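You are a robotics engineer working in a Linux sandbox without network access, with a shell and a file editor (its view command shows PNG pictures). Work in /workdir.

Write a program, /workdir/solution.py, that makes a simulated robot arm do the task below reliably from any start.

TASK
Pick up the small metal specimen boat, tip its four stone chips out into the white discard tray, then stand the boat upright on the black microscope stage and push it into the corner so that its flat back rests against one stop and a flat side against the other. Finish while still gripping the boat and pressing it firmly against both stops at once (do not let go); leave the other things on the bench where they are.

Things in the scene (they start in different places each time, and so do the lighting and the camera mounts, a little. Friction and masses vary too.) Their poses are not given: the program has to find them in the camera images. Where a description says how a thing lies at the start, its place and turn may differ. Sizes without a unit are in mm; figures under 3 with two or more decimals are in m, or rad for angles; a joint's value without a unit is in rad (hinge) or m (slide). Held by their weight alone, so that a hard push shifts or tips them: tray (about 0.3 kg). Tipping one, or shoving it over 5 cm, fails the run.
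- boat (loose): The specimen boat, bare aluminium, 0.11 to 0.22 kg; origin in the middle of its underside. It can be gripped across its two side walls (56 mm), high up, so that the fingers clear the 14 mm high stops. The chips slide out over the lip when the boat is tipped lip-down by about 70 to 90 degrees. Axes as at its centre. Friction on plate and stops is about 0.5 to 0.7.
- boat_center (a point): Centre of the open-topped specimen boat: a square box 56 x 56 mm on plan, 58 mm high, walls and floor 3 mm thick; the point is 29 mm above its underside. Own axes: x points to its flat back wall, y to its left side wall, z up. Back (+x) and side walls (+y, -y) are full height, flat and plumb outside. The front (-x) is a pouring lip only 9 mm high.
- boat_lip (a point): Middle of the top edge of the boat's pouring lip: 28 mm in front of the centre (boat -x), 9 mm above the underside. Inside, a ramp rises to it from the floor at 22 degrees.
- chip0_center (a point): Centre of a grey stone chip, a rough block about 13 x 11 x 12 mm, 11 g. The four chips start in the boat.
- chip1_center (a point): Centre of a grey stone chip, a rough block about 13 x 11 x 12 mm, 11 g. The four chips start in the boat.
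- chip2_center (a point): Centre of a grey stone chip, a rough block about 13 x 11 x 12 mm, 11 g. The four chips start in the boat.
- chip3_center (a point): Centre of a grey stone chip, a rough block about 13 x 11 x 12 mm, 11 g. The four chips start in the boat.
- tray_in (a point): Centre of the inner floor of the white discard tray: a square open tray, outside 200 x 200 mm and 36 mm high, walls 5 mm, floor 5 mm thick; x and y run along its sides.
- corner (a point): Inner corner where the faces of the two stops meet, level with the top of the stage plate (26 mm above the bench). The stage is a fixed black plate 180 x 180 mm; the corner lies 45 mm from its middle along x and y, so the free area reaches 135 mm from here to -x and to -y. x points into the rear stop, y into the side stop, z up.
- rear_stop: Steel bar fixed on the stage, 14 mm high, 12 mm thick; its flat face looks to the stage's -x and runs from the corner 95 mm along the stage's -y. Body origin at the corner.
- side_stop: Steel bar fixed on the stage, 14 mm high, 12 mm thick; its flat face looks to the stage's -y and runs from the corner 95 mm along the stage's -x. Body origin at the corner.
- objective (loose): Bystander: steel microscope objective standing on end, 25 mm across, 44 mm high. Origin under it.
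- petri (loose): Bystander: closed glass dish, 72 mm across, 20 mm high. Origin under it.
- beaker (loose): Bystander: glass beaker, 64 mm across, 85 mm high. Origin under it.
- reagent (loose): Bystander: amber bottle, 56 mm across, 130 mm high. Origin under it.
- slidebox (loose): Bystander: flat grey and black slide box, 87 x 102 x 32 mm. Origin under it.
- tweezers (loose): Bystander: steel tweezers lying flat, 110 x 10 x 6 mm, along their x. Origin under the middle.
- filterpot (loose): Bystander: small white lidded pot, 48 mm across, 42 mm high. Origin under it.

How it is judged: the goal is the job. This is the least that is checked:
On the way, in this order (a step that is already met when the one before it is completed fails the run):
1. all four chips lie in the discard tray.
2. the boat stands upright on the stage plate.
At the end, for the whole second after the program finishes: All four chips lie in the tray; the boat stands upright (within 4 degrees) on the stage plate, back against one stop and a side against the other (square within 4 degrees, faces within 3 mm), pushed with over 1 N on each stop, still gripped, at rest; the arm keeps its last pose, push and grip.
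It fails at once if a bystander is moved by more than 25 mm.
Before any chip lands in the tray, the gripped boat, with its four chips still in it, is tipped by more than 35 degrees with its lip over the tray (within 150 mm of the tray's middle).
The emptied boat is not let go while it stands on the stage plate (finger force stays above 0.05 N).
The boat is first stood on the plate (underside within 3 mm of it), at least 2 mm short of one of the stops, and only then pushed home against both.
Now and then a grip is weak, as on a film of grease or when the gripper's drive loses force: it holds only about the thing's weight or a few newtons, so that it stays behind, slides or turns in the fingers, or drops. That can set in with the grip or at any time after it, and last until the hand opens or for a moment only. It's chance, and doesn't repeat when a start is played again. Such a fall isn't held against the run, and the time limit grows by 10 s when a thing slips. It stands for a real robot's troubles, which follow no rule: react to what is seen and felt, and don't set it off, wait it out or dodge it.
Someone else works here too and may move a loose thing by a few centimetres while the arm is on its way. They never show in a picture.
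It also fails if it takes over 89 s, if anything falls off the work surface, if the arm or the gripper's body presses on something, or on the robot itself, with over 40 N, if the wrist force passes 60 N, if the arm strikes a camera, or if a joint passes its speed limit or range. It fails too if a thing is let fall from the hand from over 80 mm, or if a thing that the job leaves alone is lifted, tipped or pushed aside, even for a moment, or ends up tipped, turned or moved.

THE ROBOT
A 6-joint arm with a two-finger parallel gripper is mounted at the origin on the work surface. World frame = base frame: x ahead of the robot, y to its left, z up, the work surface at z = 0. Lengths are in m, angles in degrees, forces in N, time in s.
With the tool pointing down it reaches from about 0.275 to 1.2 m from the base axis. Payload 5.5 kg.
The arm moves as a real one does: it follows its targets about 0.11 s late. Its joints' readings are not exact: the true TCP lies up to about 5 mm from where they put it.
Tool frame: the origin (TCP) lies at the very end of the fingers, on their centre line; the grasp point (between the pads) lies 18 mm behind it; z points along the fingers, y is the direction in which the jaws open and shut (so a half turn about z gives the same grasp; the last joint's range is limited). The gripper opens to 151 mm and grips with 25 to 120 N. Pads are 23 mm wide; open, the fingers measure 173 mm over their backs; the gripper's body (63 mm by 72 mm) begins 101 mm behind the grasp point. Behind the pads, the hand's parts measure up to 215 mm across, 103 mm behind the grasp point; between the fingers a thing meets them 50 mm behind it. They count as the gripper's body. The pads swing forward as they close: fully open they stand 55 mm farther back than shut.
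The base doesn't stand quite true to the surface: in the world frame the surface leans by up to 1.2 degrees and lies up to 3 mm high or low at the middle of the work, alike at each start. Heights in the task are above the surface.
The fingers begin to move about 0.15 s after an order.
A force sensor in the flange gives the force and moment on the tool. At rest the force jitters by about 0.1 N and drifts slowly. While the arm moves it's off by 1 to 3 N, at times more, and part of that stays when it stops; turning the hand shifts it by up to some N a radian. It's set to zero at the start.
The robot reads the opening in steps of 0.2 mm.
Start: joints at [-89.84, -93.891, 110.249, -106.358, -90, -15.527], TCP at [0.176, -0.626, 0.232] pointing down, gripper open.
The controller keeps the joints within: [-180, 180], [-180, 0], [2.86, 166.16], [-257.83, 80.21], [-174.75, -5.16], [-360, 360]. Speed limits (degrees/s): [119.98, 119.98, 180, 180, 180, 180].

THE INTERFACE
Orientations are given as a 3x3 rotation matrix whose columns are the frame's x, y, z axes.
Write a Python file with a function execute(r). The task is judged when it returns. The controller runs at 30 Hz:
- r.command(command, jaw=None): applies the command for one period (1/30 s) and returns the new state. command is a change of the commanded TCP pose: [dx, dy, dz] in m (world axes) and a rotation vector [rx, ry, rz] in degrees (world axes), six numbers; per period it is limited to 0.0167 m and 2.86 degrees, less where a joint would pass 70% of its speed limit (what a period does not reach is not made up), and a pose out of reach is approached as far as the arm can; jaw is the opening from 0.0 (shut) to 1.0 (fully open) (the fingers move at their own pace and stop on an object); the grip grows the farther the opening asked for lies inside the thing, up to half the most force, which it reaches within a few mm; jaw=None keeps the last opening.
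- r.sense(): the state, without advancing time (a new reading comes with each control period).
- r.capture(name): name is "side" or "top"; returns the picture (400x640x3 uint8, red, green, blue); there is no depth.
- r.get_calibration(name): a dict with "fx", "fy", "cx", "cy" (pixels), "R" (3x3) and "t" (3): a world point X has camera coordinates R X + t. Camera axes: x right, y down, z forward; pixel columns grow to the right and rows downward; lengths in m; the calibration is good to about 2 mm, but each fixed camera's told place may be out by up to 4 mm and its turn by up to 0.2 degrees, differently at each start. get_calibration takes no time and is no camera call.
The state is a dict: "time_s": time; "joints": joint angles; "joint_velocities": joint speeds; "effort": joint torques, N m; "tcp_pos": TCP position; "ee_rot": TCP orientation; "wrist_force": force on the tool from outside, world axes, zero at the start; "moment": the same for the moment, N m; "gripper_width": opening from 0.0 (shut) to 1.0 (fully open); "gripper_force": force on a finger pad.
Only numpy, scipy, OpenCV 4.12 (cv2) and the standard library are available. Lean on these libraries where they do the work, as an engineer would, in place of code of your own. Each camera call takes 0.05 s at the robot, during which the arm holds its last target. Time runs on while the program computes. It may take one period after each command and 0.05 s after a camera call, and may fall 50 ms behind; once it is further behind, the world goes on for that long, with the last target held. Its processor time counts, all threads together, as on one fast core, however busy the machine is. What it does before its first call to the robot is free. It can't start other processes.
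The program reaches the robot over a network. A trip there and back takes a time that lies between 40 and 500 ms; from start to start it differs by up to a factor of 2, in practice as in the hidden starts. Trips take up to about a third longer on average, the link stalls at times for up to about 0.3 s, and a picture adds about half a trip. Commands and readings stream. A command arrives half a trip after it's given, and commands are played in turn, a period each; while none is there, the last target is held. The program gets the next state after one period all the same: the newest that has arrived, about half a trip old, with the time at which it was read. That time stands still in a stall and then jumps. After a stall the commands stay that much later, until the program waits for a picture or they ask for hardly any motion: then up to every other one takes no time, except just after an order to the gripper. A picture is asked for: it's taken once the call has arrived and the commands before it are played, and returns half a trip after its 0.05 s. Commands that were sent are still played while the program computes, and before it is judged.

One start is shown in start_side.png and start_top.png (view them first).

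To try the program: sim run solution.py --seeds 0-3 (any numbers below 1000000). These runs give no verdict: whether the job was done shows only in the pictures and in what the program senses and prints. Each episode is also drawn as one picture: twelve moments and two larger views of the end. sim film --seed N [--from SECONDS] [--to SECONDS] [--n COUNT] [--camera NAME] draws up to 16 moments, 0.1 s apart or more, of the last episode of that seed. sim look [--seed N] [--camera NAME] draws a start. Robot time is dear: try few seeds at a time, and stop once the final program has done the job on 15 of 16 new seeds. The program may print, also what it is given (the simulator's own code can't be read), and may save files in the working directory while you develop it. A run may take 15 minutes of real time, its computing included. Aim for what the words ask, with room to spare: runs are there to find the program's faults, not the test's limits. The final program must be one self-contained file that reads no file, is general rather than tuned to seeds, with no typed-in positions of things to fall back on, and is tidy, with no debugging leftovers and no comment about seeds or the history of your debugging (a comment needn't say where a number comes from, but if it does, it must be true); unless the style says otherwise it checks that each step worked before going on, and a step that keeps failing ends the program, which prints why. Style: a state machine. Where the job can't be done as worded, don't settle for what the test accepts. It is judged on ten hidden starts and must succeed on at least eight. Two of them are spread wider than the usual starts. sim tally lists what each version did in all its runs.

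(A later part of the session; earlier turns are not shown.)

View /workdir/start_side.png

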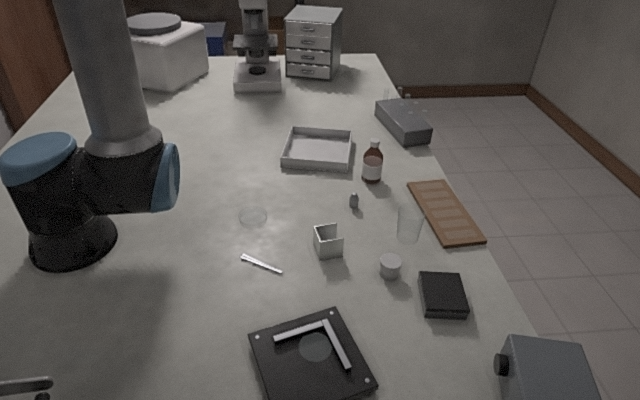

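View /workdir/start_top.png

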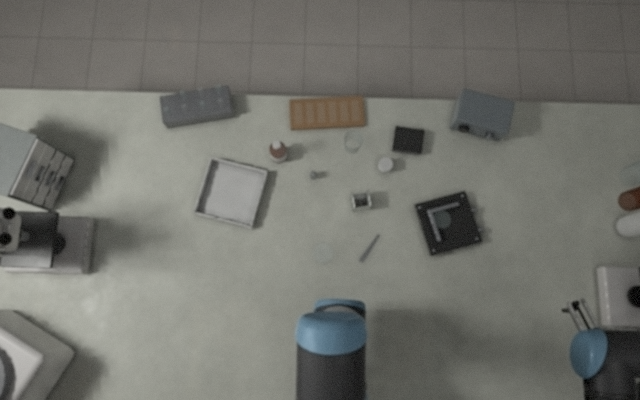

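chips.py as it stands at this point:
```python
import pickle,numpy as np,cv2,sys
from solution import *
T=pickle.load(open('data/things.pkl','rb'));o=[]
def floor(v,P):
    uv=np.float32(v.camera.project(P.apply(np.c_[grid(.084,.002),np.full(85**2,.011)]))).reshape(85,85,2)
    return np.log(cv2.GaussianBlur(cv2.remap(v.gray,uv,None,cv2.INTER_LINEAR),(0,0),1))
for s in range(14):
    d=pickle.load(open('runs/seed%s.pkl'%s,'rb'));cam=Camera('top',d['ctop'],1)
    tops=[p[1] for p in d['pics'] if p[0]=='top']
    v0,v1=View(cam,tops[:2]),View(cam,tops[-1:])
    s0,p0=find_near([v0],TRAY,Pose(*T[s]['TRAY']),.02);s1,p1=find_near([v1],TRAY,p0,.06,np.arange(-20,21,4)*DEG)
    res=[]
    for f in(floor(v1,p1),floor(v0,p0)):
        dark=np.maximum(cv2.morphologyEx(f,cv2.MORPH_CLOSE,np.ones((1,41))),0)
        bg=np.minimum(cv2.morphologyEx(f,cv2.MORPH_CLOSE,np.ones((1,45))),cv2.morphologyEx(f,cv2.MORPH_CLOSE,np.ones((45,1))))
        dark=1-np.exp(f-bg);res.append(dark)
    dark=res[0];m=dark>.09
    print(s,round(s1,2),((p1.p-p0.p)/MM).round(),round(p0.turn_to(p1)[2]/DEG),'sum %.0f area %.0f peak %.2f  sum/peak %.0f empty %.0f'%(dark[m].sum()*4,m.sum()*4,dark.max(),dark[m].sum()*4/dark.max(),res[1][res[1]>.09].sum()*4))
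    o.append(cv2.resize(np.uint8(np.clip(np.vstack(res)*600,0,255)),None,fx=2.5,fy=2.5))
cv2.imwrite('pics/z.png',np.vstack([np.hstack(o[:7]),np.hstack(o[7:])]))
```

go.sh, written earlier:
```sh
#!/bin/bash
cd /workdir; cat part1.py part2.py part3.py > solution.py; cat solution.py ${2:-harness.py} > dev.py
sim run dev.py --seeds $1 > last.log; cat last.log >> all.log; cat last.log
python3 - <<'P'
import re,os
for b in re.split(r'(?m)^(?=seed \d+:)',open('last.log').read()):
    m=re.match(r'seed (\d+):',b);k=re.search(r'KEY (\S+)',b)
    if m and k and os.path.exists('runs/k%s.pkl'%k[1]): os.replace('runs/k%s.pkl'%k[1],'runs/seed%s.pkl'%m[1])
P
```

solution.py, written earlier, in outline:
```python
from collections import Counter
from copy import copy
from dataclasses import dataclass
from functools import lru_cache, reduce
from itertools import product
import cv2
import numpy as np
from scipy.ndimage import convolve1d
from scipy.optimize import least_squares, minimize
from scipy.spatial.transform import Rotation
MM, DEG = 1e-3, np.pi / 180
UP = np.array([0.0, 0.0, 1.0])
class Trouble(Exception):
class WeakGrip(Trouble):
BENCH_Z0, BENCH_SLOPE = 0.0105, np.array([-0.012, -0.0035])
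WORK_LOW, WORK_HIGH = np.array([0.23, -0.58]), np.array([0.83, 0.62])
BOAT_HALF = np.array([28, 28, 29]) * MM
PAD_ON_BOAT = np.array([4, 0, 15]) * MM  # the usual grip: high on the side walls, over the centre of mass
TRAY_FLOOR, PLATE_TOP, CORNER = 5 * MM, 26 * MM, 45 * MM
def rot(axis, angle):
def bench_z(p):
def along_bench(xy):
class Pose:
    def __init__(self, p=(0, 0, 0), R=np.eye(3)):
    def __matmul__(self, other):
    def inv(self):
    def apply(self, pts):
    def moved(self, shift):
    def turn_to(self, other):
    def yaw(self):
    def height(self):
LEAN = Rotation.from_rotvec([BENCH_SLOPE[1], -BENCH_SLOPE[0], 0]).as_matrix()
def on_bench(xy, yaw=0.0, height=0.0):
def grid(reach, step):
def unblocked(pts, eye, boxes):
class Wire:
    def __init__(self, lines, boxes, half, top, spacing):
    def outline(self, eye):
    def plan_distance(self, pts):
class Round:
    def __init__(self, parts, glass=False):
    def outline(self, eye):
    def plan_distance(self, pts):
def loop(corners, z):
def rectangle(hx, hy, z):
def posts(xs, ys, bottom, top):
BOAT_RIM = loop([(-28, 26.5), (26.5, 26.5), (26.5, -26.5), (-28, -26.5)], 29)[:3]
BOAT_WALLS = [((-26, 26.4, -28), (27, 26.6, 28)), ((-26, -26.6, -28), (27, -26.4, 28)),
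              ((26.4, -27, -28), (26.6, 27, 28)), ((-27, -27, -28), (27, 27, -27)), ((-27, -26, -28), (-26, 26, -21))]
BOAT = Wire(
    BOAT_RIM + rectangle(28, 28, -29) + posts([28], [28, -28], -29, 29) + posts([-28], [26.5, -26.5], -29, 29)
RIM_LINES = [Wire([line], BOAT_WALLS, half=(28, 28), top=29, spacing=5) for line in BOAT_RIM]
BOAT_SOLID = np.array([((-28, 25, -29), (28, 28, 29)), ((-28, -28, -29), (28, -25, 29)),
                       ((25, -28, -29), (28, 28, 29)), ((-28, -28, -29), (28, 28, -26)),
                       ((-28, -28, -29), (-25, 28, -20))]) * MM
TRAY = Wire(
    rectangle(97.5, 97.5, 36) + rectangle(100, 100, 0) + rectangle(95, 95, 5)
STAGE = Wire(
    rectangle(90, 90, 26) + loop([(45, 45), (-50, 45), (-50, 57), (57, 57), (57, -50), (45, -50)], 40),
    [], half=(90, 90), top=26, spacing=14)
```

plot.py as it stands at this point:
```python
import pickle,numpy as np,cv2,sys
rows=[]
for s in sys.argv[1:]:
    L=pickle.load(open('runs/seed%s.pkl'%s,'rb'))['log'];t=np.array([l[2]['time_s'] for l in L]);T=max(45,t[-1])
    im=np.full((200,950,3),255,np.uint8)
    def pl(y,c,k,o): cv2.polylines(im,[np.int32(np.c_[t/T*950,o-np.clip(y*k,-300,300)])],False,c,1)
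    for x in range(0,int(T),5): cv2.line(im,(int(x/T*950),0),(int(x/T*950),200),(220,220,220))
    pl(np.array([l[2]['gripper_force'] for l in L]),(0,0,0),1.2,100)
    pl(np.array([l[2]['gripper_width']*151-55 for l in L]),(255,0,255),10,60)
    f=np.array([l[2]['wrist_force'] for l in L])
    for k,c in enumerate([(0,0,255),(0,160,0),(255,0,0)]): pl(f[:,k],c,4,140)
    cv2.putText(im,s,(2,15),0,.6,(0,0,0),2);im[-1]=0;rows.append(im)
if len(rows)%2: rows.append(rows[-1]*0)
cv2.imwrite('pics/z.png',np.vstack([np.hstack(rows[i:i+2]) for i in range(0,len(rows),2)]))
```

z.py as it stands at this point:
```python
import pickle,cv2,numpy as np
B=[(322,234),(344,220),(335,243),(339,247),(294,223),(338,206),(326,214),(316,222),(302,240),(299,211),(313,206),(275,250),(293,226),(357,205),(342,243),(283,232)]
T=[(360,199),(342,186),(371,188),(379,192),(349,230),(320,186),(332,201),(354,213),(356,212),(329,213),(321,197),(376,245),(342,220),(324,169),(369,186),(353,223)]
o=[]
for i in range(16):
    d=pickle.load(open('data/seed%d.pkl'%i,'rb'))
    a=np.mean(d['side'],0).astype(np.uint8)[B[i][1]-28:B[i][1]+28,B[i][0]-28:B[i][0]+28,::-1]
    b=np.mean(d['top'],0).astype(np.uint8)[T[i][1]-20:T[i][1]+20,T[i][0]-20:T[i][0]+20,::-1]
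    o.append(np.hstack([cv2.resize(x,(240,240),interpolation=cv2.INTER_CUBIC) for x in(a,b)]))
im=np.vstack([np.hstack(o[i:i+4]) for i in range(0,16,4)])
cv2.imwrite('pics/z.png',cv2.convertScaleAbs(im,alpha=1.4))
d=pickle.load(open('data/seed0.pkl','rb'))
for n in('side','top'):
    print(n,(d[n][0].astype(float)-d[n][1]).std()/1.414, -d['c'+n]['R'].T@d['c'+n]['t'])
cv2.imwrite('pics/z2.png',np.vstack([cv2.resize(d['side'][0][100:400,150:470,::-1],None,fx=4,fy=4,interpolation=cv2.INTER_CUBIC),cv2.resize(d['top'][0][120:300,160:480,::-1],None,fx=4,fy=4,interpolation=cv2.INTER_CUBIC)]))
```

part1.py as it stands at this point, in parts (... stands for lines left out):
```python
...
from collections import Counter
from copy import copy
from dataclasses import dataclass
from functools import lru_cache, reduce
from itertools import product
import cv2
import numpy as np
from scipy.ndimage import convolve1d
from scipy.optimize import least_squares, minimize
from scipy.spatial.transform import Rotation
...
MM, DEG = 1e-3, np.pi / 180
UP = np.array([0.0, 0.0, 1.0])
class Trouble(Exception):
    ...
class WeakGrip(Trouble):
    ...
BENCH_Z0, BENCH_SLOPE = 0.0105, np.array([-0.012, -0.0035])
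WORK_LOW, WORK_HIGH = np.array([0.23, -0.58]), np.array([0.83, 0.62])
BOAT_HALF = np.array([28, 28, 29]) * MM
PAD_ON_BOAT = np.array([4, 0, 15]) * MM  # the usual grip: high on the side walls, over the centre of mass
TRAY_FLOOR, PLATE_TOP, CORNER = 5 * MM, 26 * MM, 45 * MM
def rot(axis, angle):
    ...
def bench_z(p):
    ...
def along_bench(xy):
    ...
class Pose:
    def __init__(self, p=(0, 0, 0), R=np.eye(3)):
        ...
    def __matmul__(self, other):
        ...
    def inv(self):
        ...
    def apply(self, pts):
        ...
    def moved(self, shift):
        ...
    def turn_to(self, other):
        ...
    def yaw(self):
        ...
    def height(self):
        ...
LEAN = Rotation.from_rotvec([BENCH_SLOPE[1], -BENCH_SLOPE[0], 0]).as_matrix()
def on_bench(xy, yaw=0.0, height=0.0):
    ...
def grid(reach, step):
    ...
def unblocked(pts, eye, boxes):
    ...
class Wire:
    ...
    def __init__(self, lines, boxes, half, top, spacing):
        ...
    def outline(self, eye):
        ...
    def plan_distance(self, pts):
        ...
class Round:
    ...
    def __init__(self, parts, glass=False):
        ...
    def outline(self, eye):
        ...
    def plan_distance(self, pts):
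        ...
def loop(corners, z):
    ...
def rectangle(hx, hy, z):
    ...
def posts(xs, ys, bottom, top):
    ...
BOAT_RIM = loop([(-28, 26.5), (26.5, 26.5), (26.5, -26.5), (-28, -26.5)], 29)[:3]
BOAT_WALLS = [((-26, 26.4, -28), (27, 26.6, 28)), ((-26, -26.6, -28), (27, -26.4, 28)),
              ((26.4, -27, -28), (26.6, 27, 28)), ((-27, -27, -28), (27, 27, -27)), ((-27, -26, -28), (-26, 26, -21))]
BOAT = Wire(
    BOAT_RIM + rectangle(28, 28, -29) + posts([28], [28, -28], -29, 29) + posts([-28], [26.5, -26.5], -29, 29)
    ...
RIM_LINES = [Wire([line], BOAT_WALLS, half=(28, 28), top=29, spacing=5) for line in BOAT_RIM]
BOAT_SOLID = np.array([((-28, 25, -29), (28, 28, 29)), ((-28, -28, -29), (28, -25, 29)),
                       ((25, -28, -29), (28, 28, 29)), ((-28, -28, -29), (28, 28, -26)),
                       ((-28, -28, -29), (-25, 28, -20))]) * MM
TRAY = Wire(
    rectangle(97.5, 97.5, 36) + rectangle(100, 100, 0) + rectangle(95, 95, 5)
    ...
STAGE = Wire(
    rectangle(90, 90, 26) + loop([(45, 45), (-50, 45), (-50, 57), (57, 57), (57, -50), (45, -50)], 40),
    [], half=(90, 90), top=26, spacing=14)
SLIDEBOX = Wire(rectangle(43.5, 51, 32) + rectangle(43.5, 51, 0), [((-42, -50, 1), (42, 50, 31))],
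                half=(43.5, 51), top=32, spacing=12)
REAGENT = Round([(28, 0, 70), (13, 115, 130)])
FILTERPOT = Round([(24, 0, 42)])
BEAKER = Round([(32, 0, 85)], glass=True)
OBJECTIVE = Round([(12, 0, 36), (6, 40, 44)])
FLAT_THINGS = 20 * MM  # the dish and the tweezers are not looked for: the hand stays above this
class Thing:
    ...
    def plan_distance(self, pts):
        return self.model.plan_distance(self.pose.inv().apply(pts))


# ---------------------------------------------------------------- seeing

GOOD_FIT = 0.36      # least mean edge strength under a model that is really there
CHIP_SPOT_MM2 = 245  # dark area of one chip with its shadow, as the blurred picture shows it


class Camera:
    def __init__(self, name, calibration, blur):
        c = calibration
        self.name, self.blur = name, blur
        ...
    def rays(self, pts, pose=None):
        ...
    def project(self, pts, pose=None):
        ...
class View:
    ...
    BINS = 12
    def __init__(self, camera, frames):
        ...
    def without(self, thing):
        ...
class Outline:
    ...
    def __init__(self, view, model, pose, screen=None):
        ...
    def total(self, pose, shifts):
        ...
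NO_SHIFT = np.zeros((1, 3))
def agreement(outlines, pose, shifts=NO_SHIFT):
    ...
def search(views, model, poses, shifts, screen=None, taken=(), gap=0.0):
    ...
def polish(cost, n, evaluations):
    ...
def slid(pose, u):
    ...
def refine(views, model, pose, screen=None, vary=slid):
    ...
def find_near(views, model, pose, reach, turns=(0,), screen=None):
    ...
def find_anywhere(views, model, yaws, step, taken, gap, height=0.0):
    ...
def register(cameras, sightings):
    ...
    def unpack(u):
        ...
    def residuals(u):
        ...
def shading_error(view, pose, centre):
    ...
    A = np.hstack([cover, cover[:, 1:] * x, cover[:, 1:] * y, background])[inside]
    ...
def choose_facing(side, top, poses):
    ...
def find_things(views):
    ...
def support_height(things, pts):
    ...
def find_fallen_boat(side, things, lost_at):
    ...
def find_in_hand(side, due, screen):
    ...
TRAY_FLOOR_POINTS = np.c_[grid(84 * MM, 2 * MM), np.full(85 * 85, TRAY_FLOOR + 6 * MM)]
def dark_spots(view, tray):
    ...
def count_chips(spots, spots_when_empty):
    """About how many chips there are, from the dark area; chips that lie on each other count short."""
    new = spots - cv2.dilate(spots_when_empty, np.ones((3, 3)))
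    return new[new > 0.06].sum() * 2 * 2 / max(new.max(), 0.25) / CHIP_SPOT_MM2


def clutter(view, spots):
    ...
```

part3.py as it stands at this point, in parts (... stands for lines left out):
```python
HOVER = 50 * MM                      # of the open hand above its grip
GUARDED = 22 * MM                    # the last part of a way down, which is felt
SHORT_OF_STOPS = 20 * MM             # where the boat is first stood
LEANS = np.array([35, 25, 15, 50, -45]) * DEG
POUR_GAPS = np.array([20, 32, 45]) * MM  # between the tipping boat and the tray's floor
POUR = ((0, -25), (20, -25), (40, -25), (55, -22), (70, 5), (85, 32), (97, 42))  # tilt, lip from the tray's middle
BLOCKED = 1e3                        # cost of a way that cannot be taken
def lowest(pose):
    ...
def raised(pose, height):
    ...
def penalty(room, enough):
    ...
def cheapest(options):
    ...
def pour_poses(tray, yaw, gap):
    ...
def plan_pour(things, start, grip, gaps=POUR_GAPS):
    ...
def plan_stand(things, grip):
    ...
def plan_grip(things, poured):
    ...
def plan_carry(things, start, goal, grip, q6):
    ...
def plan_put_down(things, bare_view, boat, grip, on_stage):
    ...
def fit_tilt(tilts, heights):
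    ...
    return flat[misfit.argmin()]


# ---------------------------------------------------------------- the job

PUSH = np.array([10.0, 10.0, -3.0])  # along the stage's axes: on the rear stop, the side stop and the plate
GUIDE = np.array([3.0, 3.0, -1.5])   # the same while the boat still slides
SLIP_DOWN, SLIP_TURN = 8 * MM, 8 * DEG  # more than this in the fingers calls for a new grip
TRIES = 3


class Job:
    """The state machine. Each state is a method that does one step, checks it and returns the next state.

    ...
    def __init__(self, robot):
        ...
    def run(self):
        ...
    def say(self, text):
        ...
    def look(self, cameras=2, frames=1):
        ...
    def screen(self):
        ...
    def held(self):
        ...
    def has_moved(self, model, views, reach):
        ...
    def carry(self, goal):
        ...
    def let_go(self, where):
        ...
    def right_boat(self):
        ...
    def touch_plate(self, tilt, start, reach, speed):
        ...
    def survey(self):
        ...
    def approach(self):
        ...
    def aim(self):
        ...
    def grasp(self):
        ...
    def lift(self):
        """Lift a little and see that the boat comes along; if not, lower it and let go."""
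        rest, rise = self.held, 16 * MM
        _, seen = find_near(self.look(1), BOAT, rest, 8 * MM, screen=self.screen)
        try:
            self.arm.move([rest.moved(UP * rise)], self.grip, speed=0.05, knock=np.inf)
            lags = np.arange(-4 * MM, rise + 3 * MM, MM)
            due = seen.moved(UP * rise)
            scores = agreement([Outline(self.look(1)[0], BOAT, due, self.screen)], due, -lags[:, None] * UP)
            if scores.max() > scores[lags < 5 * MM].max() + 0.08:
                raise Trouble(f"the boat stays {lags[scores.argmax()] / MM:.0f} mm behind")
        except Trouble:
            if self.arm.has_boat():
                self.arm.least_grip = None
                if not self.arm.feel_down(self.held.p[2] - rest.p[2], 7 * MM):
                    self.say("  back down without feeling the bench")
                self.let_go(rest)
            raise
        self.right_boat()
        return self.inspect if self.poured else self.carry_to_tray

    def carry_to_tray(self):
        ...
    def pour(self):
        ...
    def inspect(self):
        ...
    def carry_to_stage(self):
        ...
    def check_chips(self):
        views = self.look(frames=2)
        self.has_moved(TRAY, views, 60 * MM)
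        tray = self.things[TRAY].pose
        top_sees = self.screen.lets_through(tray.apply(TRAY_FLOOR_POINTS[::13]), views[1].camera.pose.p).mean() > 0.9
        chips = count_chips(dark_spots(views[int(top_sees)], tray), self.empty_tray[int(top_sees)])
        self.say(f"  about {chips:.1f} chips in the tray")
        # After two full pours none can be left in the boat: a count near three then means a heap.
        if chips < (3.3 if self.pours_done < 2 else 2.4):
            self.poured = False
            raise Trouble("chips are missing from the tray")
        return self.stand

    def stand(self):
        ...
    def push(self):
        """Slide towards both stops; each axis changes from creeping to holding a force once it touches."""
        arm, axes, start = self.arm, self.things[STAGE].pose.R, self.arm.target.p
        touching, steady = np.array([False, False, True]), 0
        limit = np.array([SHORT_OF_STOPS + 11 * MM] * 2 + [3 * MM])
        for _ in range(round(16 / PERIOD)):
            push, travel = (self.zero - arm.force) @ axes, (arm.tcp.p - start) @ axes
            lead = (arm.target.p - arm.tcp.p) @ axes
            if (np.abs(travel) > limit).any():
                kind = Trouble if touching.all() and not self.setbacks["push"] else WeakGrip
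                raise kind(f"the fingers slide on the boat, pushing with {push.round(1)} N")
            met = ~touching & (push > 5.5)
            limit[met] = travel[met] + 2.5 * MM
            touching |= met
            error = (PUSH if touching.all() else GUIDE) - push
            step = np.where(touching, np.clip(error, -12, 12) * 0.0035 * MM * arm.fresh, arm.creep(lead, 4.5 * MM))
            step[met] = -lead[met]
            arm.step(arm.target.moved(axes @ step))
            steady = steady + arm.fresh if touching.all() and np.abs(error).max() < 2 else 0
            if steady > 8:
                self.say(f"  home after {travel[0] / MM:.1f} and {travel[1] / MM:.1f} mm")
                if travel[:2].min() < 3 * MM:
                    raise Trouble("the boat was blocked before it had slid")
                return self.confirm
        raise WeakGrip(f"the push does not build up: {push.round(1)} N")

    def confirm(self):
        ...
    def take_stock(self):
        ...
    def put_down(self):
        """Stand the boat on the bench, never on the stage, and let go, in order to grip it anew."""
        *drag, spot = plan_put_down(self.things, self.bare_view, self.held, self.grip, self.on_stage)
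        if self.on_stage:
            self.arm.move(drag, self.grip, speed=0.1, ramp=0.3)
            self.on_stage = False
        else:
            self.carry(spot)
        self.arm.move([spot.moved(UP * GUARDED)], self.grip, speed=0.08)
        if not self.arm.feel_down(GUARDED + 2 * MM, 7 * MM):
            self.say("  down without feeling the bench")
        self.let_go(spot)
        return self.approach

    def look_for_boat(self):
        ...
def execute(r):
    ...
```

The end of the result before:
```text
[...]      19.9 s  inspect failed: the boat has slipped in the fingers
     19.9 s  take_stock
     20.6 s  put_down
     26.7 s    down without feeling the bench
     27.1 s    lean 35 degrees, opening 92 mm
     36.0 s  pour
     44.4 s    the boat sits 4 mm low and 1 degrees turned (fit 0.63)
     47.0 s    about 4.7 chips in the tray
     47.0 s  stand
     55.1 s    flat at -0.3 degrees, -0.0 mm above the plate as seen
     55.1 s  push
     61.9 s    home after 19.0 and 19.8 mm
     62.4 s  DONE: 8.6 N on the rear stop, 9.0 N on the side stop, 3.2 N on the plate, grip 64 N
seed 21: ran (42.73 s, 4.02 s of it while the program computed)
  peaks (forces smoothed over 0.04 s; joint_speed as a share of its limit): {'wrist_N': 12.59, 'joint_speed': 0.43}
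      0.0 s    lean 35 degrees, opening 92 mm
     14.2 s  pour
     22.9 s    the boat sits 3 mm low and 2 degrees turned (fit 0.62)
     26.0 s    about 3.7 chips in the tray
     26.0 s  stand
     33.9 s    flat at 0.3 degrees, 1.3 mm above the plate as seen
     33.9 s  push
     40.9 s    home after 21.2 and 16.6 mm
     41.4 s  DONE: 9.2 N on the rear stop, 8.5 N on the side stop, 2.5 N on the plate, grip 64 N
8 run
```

```bash
cd /workdir; cat > chips.py <<'E'
import pickle,numpy as np,cv2,sys
from solution import *
o=[]
for s in sys.argv[1:]:
    d=pickle.load(open('runs/seed%s.pkl'%s,'rb'));cams=[Camera(n,d['c'+n],b) for n,b in(('side',.6),('top',1.))]
    P=d['pics'];v=[View(c,[p[1] for p in P[:4] if p[0]==c.name]) for c in cams];th,_=find_things(v)
    k=[i for i,p in enumerate(P) if p[0]=='top'][-1]
    w=[View(cams[0],[P[k-2][1],P[k-3][1]]),View(cams[1],[P[k][1],P[k-1][1]])]
    _,T=find_near(w[1:],TRAY,th[TRAY].pose,.06);c=[]
    w0=View(cams[0],[P[k-4][1],P[k-5][1]])
    for x in (w0,w[0],w[1]):
        uv=np.float32(x.camera.project(T.apply(np.c_[grid(.1,.001),np.full(201**2,.011)]))).reshape(201,201,2)
        c.append(cv2.remap(cv2.convertScaleAbs(x.gray-20,alpha=1.3),uv,None,cv2.INTER_CUBIC))
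    sp,e=dark_spots(w[1],T),dark_spots(v[1],th[TRAY].pose);new=sp-cv2.dilate(e,np.ones((3,3)))
    c.append(cv2.resize(np.uint8(np.clip(new*600,0,255)),(201,201)));cv2.putText(c[-1],'%s %.1f'%(s,count_chips(sp,e)),(2,15),0,.6,255,1)
    print(s,round(new[new>.06].sum()*4),round(new.max(),2));pickle.dump((new,),open('data/new%s.pkl'%s,'wb'))
    o.append(np.vstack(c))
o+=[o[0]*0]*(-len(o)%8)
cv2.imwrite('pics/z2.png',np.vstack([np.hstack(o[i:i+8]) for i in range(0,len(o),8)]))
E
python3 chips.py $(seq 14 21); python3 plot.py $(seq 14 21)
```

View /workdir/pics/z2.png

View /workdir/pics/z.png

```text
14 312 0.42
15 227 0.28
16 331 0.32
17 283 0.31
18 397 0.31
19 350 0.36
20 375 0.34
21 277 0.31
```

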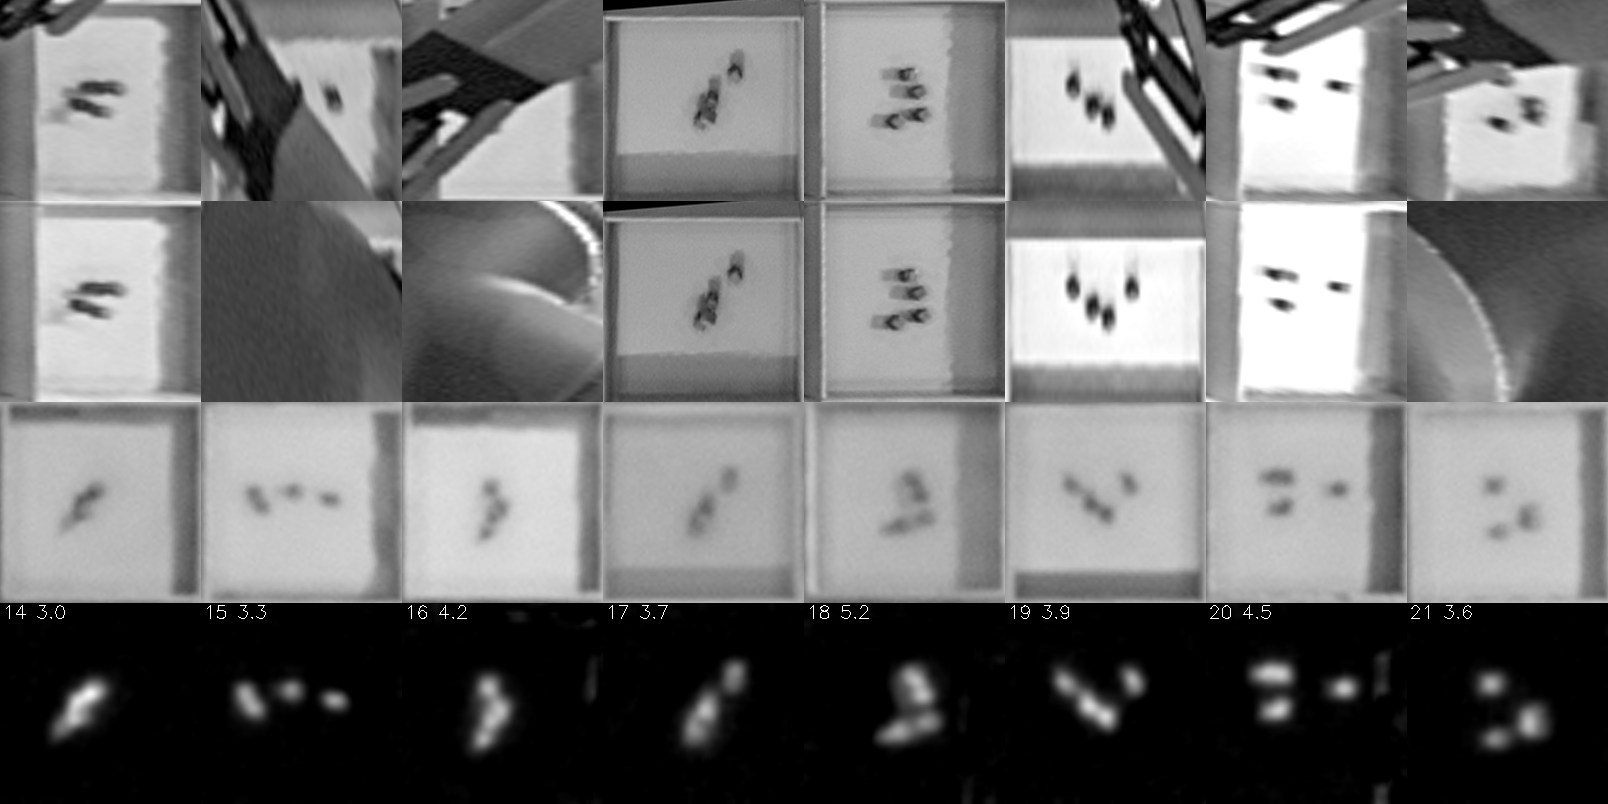

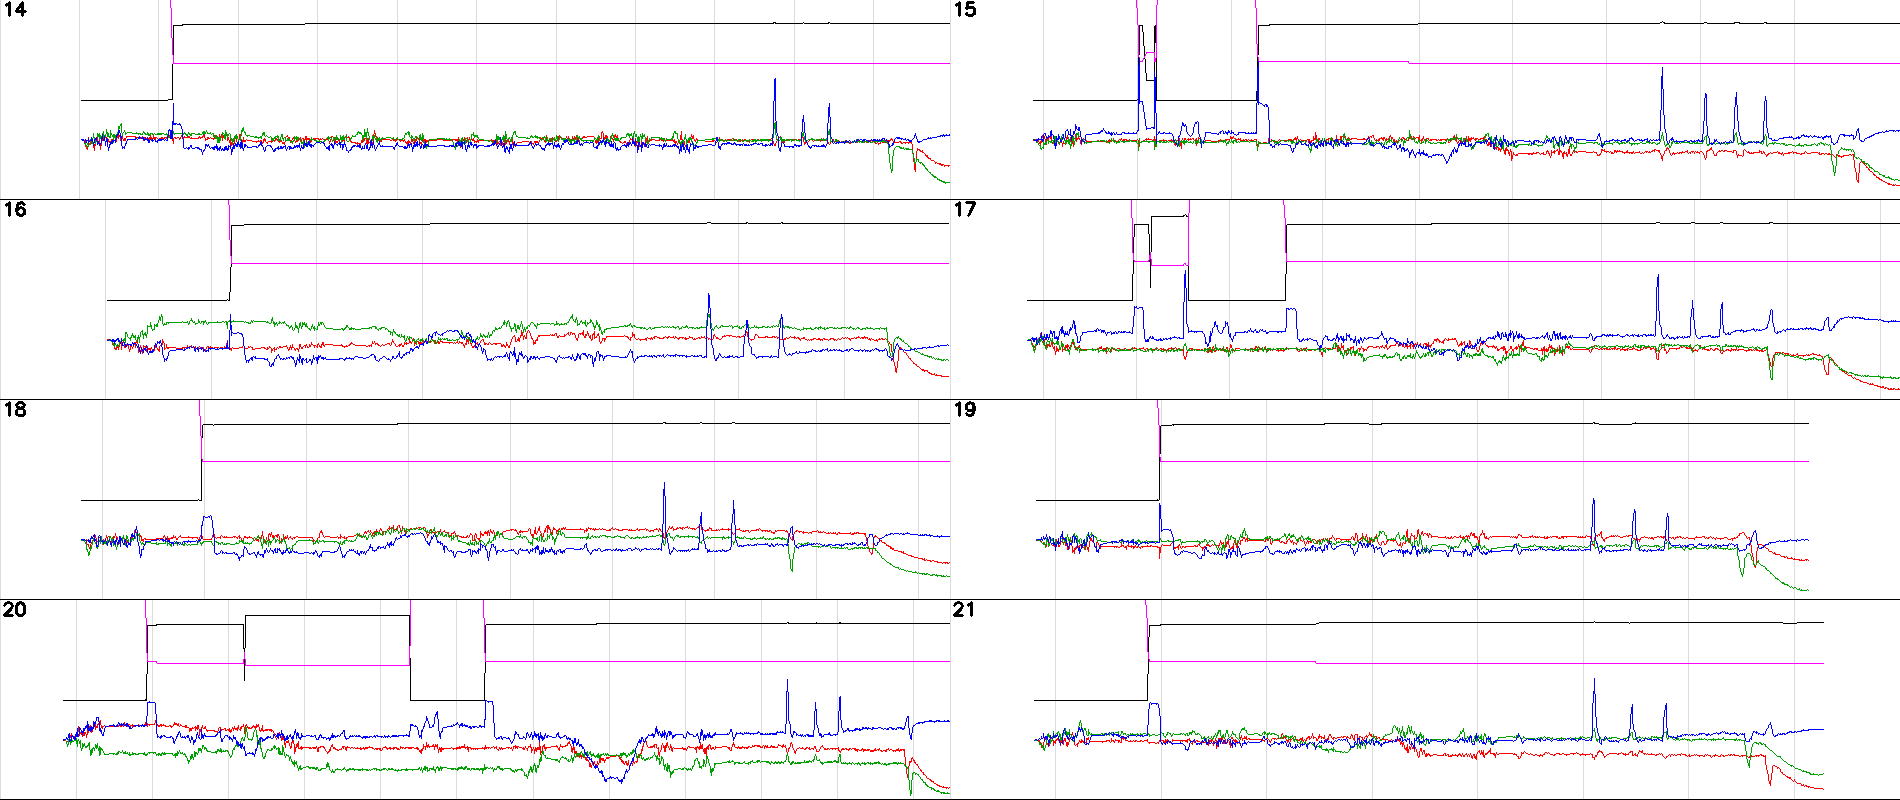

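```bash
cd /workdir; sim tally | tail -3; python3 - <<'E'
t=open('part1.py').read()
t=t.replace("CHIP_SPOT_MM2 = 245  # dark area of one chip with its shadow, as the blurred picture shows it","CHIP_SPOT = 140      # what count_chips sums up for one chip with its shadow")
t=t.replace('''    """About how many chips there are, from the dark area; chips that lie on each other count short."""''','''    """The number of chips, give or take one: they touch and shade each other in the blurred picture."""''')
t=t.replace("* 2 * 2 / max(new.max(), 0.25) / CHIP_SPOT_MM2","* 2 * 2 / np.sqrt(max(new.max(), 0.25)) / CHIP_SPOT")
open('part1.py','w').write(t)
t=open('part3.py').read()
t=t.replace('''        # After two full pours none can be left in the boat: a count near three then means a heap.
        if chips < (3.3 if self.pours_done < 2 else 2.4):''','''        if chips < (3.0 if self.pours_done < 2 else 2.4):  # a heap counts short, but two pours leave none behind''')
t=t.replace("SHORT_OF_STOPS + 11 * MM","SHORT_OF_STOPS + 14 * MM").replace("feel_down(GUARDED + 2 * MM","feel_down(GUARDED + 7 * MM").replace("feel_down(self.held.p[2] - rest.p[2], 7","feel_down(self.held.p[2] - rest.p[2] + 2 * MM, 7")
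t=t.replace("SLIP_DOWN, SLIP_TURN = 8 * MM, 8 * DEG","SLIP_DOWN, SLIP_TURN = 10 * MM, 8 * DEG")
open('part3.py','w').write(t)
E
cat > mkfault.py <<'E'
import sys,pickle
F={}
for a in sys.argv[1:]:
    s,*f=a.split(':'); F['%.5f'%abs(pickle.load(open('data/seed%s.pkl'%s,'rb'))['cside']['t'][0])]=(f[0],float(f[1]),f[2],float(f[3]) if len(f)>3 else 0)
open('harness2.py','w').write(open('harness.py').read()+'''
_F=%r
_cur={'state':None,'n':0}
_say=Job.say
def _say2(self,text):
    if ' ' not in text: _cur.update(state=text,n=0)
    _say(self,text)
Job.say=_say2
_cmd=_Rec.command
def _cmd2(s,c,jaw=None):
    if not hasattr(s,'f'): s.f=_F.get('%%.5f'%%abs(s.r.get_calibration('side')['t'][0])); s.on=None; s.j=55.6/151; s.st=None
    _cur['n']+=1
    if s.f and s.on is None and _cur['state']==s.f[0] and _cur['n']>=s.f[1]*30: s.on=0; print('   INJECT',s.f,s.r.sense()['time_s'])
    fake=False
    if s.on is not None and s.on>=0:
        s.on+=1
        if jaw>.4 or (s.f[2]=='drop' and s.on>16): s.on=-1
        elif s.f[2]=='drop': jaw=60/151
        else:
            if s.on>10: s.j+=np.clip(s.st['gripper_force']-s.f[3],-3,6)*0.004/151
            jaw=s.j; fake=s.f[2]=='grease'
            if s.st['gripper_force']<.01 and s.st['gripper_width']*151<54.5: jaw=46/151; s.on=-1
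            elif s.st['gripper_force']<.01 and s.on>10: s.j-=.1/151
    s.st=_cmd(s,c,jaw); st=dict(s.st)
    if fake: st['gripper_force']=63.
    return st
_Rec.command=_cmd2
'''%F)
E
python3 mkfault.py 22:carry_to_tray:1.5:drop 23:pour:2.0:drop 24:pour:3.3:drop 25:carry_to_stage:1.0:drop 26:push:1.0:grease:1.5 27:carry_to_tray:1:grease:1.5; ./go.sh 22-27 harness2.py | grep -v -E "KEY|printed"
```

```text
version 6, dev.py: 14 runs, on seeds 0-13; peak wrist force 16 N, highest fall 22 mm, largest shift of a thing to be left alone 0 mm
version 7, dev.py: 8 runs, on seeds 14-21; peak wrist force 15 N, highest fall 20 mm, largest shift of a thing to be left alone 0 mm
The program as it stands hasn't run.
seed 22: ran (71.98 s, 6.21 s of it while the program computed)
  peaks (forces smoothed over 0.04 s; joint_speed as a share of its limit): {'wrist_N': 17.48, 'joint_speed': 0.55}
      0.0 s  survey
      0.0 s  approach
      0.0 s    lean 35 degrees, opening 92 mm
      7.1 s  aim
      7.1 s  grasp
     10.0 s  lift
     11.1 s  carry_to_tray
       INJECT ('carry_to_tray', 1.5, 'drop', 0) 12.75
     13.0 s  carry_to_tray failed: finger force fell to 0 N at 58.6 mm
     13.0 s  take_stock
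     13.3 s  look_for_boat
     15.8 s    found 87 mm away, tipped by -89 degrees (fit 0.63)
     15.8 s  approach
     15.8 s    lean -45 degrees, opening 92 mm
     19.4 s  aim
     19.4 s  grasp
     22.3 s  lift
     25.3 s  carry_to_tray
     25.3 s  carry_to_tray failed: this grip leaves no room to pour
     25.3 s  take_stock
     25.7 s  put_down
     32.2 s  approach
     32.2 s    lean 35 degrees, opening 92 mm
     35.2 s  aim
     35.2 s  grasp
     38.2 s  lift
     39.2 s  carry_to_tray
     42.1 s  pour
     48.5 s  inspect
     50.2 s    the boat sits -2 mm low and 0 degrees turned (fit 0.56)
     50.2 s  carry_to_stage
     52.2 s  check_chips
     52.2 s    about 4.8 chips in the tray
     52.2 s  stand
     60.4 s    flat at -0.6 degrees, -1.1 mm above the plate as seen
     60.4 s  push
     70.1 s    home after 27.2 and 13.1 mm
     70.1 s  confirm
     70.6 s  DONE: 8.5 N on the rear stop, 9.6 N on the side stop, 3.6 N on the plate, grip 64 N
seed 23: ran (50.8 s, 5.72 s of it while the program computed)
  peaks (forces smoothed over 0.04 s; joint_speed as a share of its limit): {'wrist_N': 15.92, 'joint_speed': 0.55}; upsets: ['tray was moved 27 mm at 13.9 s']
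      0.0 s  survey
      0.0 s  approach
      0.0 s    lean 35 degrees, opening 92 mm
      7.5 s  aim
      7.5 s  grasp
     10.5 s  lift
     11.5 s  carry_to_tray
     15.3 s  pour
       INJECT ('pour', 2.0, 'drop', 0) 17.675
     17.9 s  pour failed: finger force fell to 36 N at 55.5 mm
     17.9 s  take_stock
     18.2 s  look_for_boat
     20.6 s    found 20 mm away, tipped by 0 degrees (fit 0.60)
     20.6 s  approach
     20.6 s    lean 35 degrees, opening 92 mm
     23.5 s  aim
     23.5 s  grasp
     26.5 s  lift
     30.8 s  lift failed: the boat stays 16 mm behind
     30.8 s  take_stock
     31.1 s  approach
     31.1 s    lean 35 degrees, opening 92 mm
     33.2 s  aim
     33.2 s    the tray is 27 mm from where it was
     33.2 s  approach
     33.2 s    lean 35 degrees, opening 82 mm
     35.7 s  aim
     35.7 s  grasp
     38.5 s  lift
     42.7 s  lift failed: the boat stays 16 mm behind
     42.7 s  take_stock
     43.1 s  approach
     43.1 s    lean 35 degrees, opening 82 mm
     45.2 s  aim
     45.2 s  grasp
     48.0 s  lift
     49.4 s  lift failed: finger force fell to 34 N at 55.3 mm
     49.4 s  GIVING UP: lift failed 3 times
seed 24: ran (63.54 s, 5.55 s of it while the program computed)
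  peaks (forces smoothed over 0.04 s; joint_speed as a share of its limit): {'wrist_N': 15.67, 'joint_speed': 0.53}; upsets: ['tray was moved 35 mm at 5.6 s']
      0.0 s  survey
      0.0 s  approach
      0.0 s    lean 35 degrees, opening 92 mm
      7.4 s  aim
      7.4 s  grasp
     10.3 s  lift
     11.1 s    back down without feeling the bench
     11.6 s  lift failed: finger force fell to 5 N at 56.0 mm
     11.6 s  take_stock
     11.9 s  approach
     11.9 s    lean 35 degrees, opening 92 mm
     13.9 s  aim
     13.9 s    the tray is 34 mm from where it was
     13.9 s  grasp
     16.9 s  lift
     17.9 s  carry_to_tray
     21.4 s  pour
       INJECT ('pour', 3.3, 'drop', 0) 25.1083
     25.3 s  pour failed: finger force fell to 0 N at 57.3 mm
     25.3 s  take_stock
     25.7 s  look_for_boat
     28.6 s    found 13 mm away, tipped by 89 degrees (fit 0.66)
     28.6 s  approach
     28.6 s    lean 35 degrees, opening 82 mm
     31.9 s  aim
     31.9 s  grasp
     34.6 s  lift
     37.7 s  inspect
     39.8 s    the boat sits 4 mm low and 2 degrees turned (fit 0.64)
     39.8 s  carry_to_stage
     42.8 s  check_chips
     42.8 s    about 3.3 chips in the tray
     42.8 s  stand
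     50.9 s    flat at 0.0 degrees, 2.0 mm above the plate as seen
     50.9 s  push
     61.7 s    home after 28.4 and 16.1 mm
     61.7 s  confirm
     62.2 s  DONE: 8.5 N on the rear stop, 9.4 N on the side stop, 3.5 N on the plate, grip 63 N
seed 25: ran (57.87 s, 5.51 s of it while the program computed)
  peaks (forces smoothed over 0.04 s; joint_speed as a share of its limit): {'wrist_N': 16.47, 'joint_speed': 0.59}
      0.0 s  survey
      0.0 s  approach
      0.0 s    lean 35 degrees, opening 92 mm
      6.9 s  aim
      6.9 s  grasp
      9.8 s  lift
     10.9 s  carry_to_tray
     13.8 s  pour
     20.6 s  inspect
     22.4 s    the boat sits -4 mm low and 1 degrees turned (fit 0.62)
     22.4 s  carry_to_stage
       INJECT ('carry_to_stage', 1.0, 'drop', 0) 23.6583
     23.9 s  carry_to_stage failed: finger force fell to 0 N at 58.4 mm
     23.9 s  take_stock
     24.2 s  look_for_boat
     26.7 s    found 76 mm away, tipped by -89 degrees (fit 0.57)
     26.7 s  approach
     26.7 s    lean -45 degrees, opening 92 mm
     29.9 s  aim
     29.9 s  grasp
     32.8 s  lift
     36.0 s  inspect
     38.1 s    the boat sits -7 mm low and 0 degrees turned (fit 0.67)
     38.1 s  carry_to_stage
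     40.1 s  check_chips
     40.1 s    about 4.8 chips in the tray
     40.1 s  stand
     48.7 s    flat at 0.0 degrees, -3.1 mm above the plate as seen
     48.7 s  push
     56.0 s    home after 21.9 and 8.6 mm
     56.0 s  confirm
     56.5 s  DONE: 8.1 N on the rear stop, 9.9 N on the side stop, 4.1 N on the plate, grip 64 N
seed 26: ran (83.52 s, 4.36 s of it while the program computed)
  peaks (forces smoothed over 0.04 s; joint_speed as a share of its limit): {'wrist_N': 12.74, 'joint_speed': 0.55}
      0.0 s  survey
      0.0 s  approach
      0.0 s    lean 35 degrees, opening 92 mm
      7.1 s  aim
      7.1 s  grasp
     10.0 s  lift
     11.0 s  carry_to_tray
     13.7 s  pour
     20.1 s  inspect
     22.2 s    the boat sits 3 mm low and 0 degrees turned (fit 0.68)
     22.2 s  carry_to_stage
     24.9 s  check_chips
     24.9 s    about 4.6 chips in the tray
     24.9 s  stand
     32.8 s    flat at -0.3 degrees, 0.6 mm above the plate as seen
     32.8 s  push
       INJECT ('push', 1.0, 'grease', 1.5) 33.8083
     41.2 s  push failed: the fingers slide on the boat, pushing with [ 3.5  2.9 -2.9] N
     41.2 s  take_stock
     43.4 s  put_down
     52.7 s  approach
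     52.7 s    lean 35 degrees, opening 92 mm
     54.8 s  aim
     54.8 s  grasp
     57.6 s  lift
     58.6 s  inspect
     61.8 s    the boat sits 7 mm low and -1 degrees turned (fit 0.64)
     61.8 s  carry_to_stage
     64.5 s  check_chips
     64.5 s    about 4.5 chips in the tray
     64.5 s  stand
     72.1 s    flat at 0.8 degrees, 1.7 mm above the plate as seen
     72.1 s  push
     81.7 s    home after 31.1 and 17.4 mm
     81.7 s  confirm
     82.1 s  DONE: 8.6 N on the rear stop, 9.3 N on the side stop, 3.2 N on the plate, grip 63 N
seed 27: ran (56.9 s, 5.73 s of it while the program computed)
  peaks (forces smoothed over 0.04 s; joint_speed as a share of its limit): {'wrist_N': 13.29, 'joint_speed': 0.57}; upsets: ['tray was moved 32 mm at 5.4 s']
      0.0 s  survey
      0.0 s  approach
      0.0 s    lean 35 degrees, opening 92 mm
      7.0 s  aim
      7.0 s  grasp
      9.9 s  lift
     11.0 s  carry_to_tray
       INJECT ('carry_to_tray', 1.0, 'grease', 1.5) 12.2667
     13.8 s    the tray is 33 mm from where it was
     13.8 s  carry_to_tray
     15.1 s  carry_to_tray failed: finger force fell to 0 N at 54.2 mm
     15.1 s  take_stock
     15.4 s  look_for_boat
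     18.0 s    found 39 mm away, tipped by -1 degrees (fit 0.65)
     18.0 s  approach
     18.0 s    lean 35 degrees, opening 92 mm
     21.2 s  aim
     21.2 s  grasp
     24.2 s  lift
     25.3 s  carry_to_tray
     27.2 s  pour
     33.9 s  inspect
     35.7 s    the boat sits 0 mm low and -0 degrees turned (fit 0.66)
     35.7 s  carry_to_stage
     38.0 s  check_chips
     38.0 s    about 4.2 chips in the tray
     38.0 s  stand
     46.2 s    flat at -0.3 degrees, 0.4 mm above the plate as seen
     46.2 s  push
     55.0 s    home after 25.6 and 12.1 mm
     55.0 s  confirm
     55.5 s  DONE: 8.5 N on the rear stop, 9.3 N on the side stop, 3.6 N on the plate, grip 64 N
seed 22 drawn, picture: /workdir/pics/film_92_22.png
seed 23 drawn, picture: /workdir/pics/film_92_23.png
seed 24 drawn, picture: /workdir/pics/film_92_24.png
seed 25 drawn, picture: /workdir/pics/film_92_25.png
seed 26 drawn, picture: /workdir/pics/film_92_26.png
seed 27 drawn, picture: /workdir/pics/film_92_27.png
6 run
```

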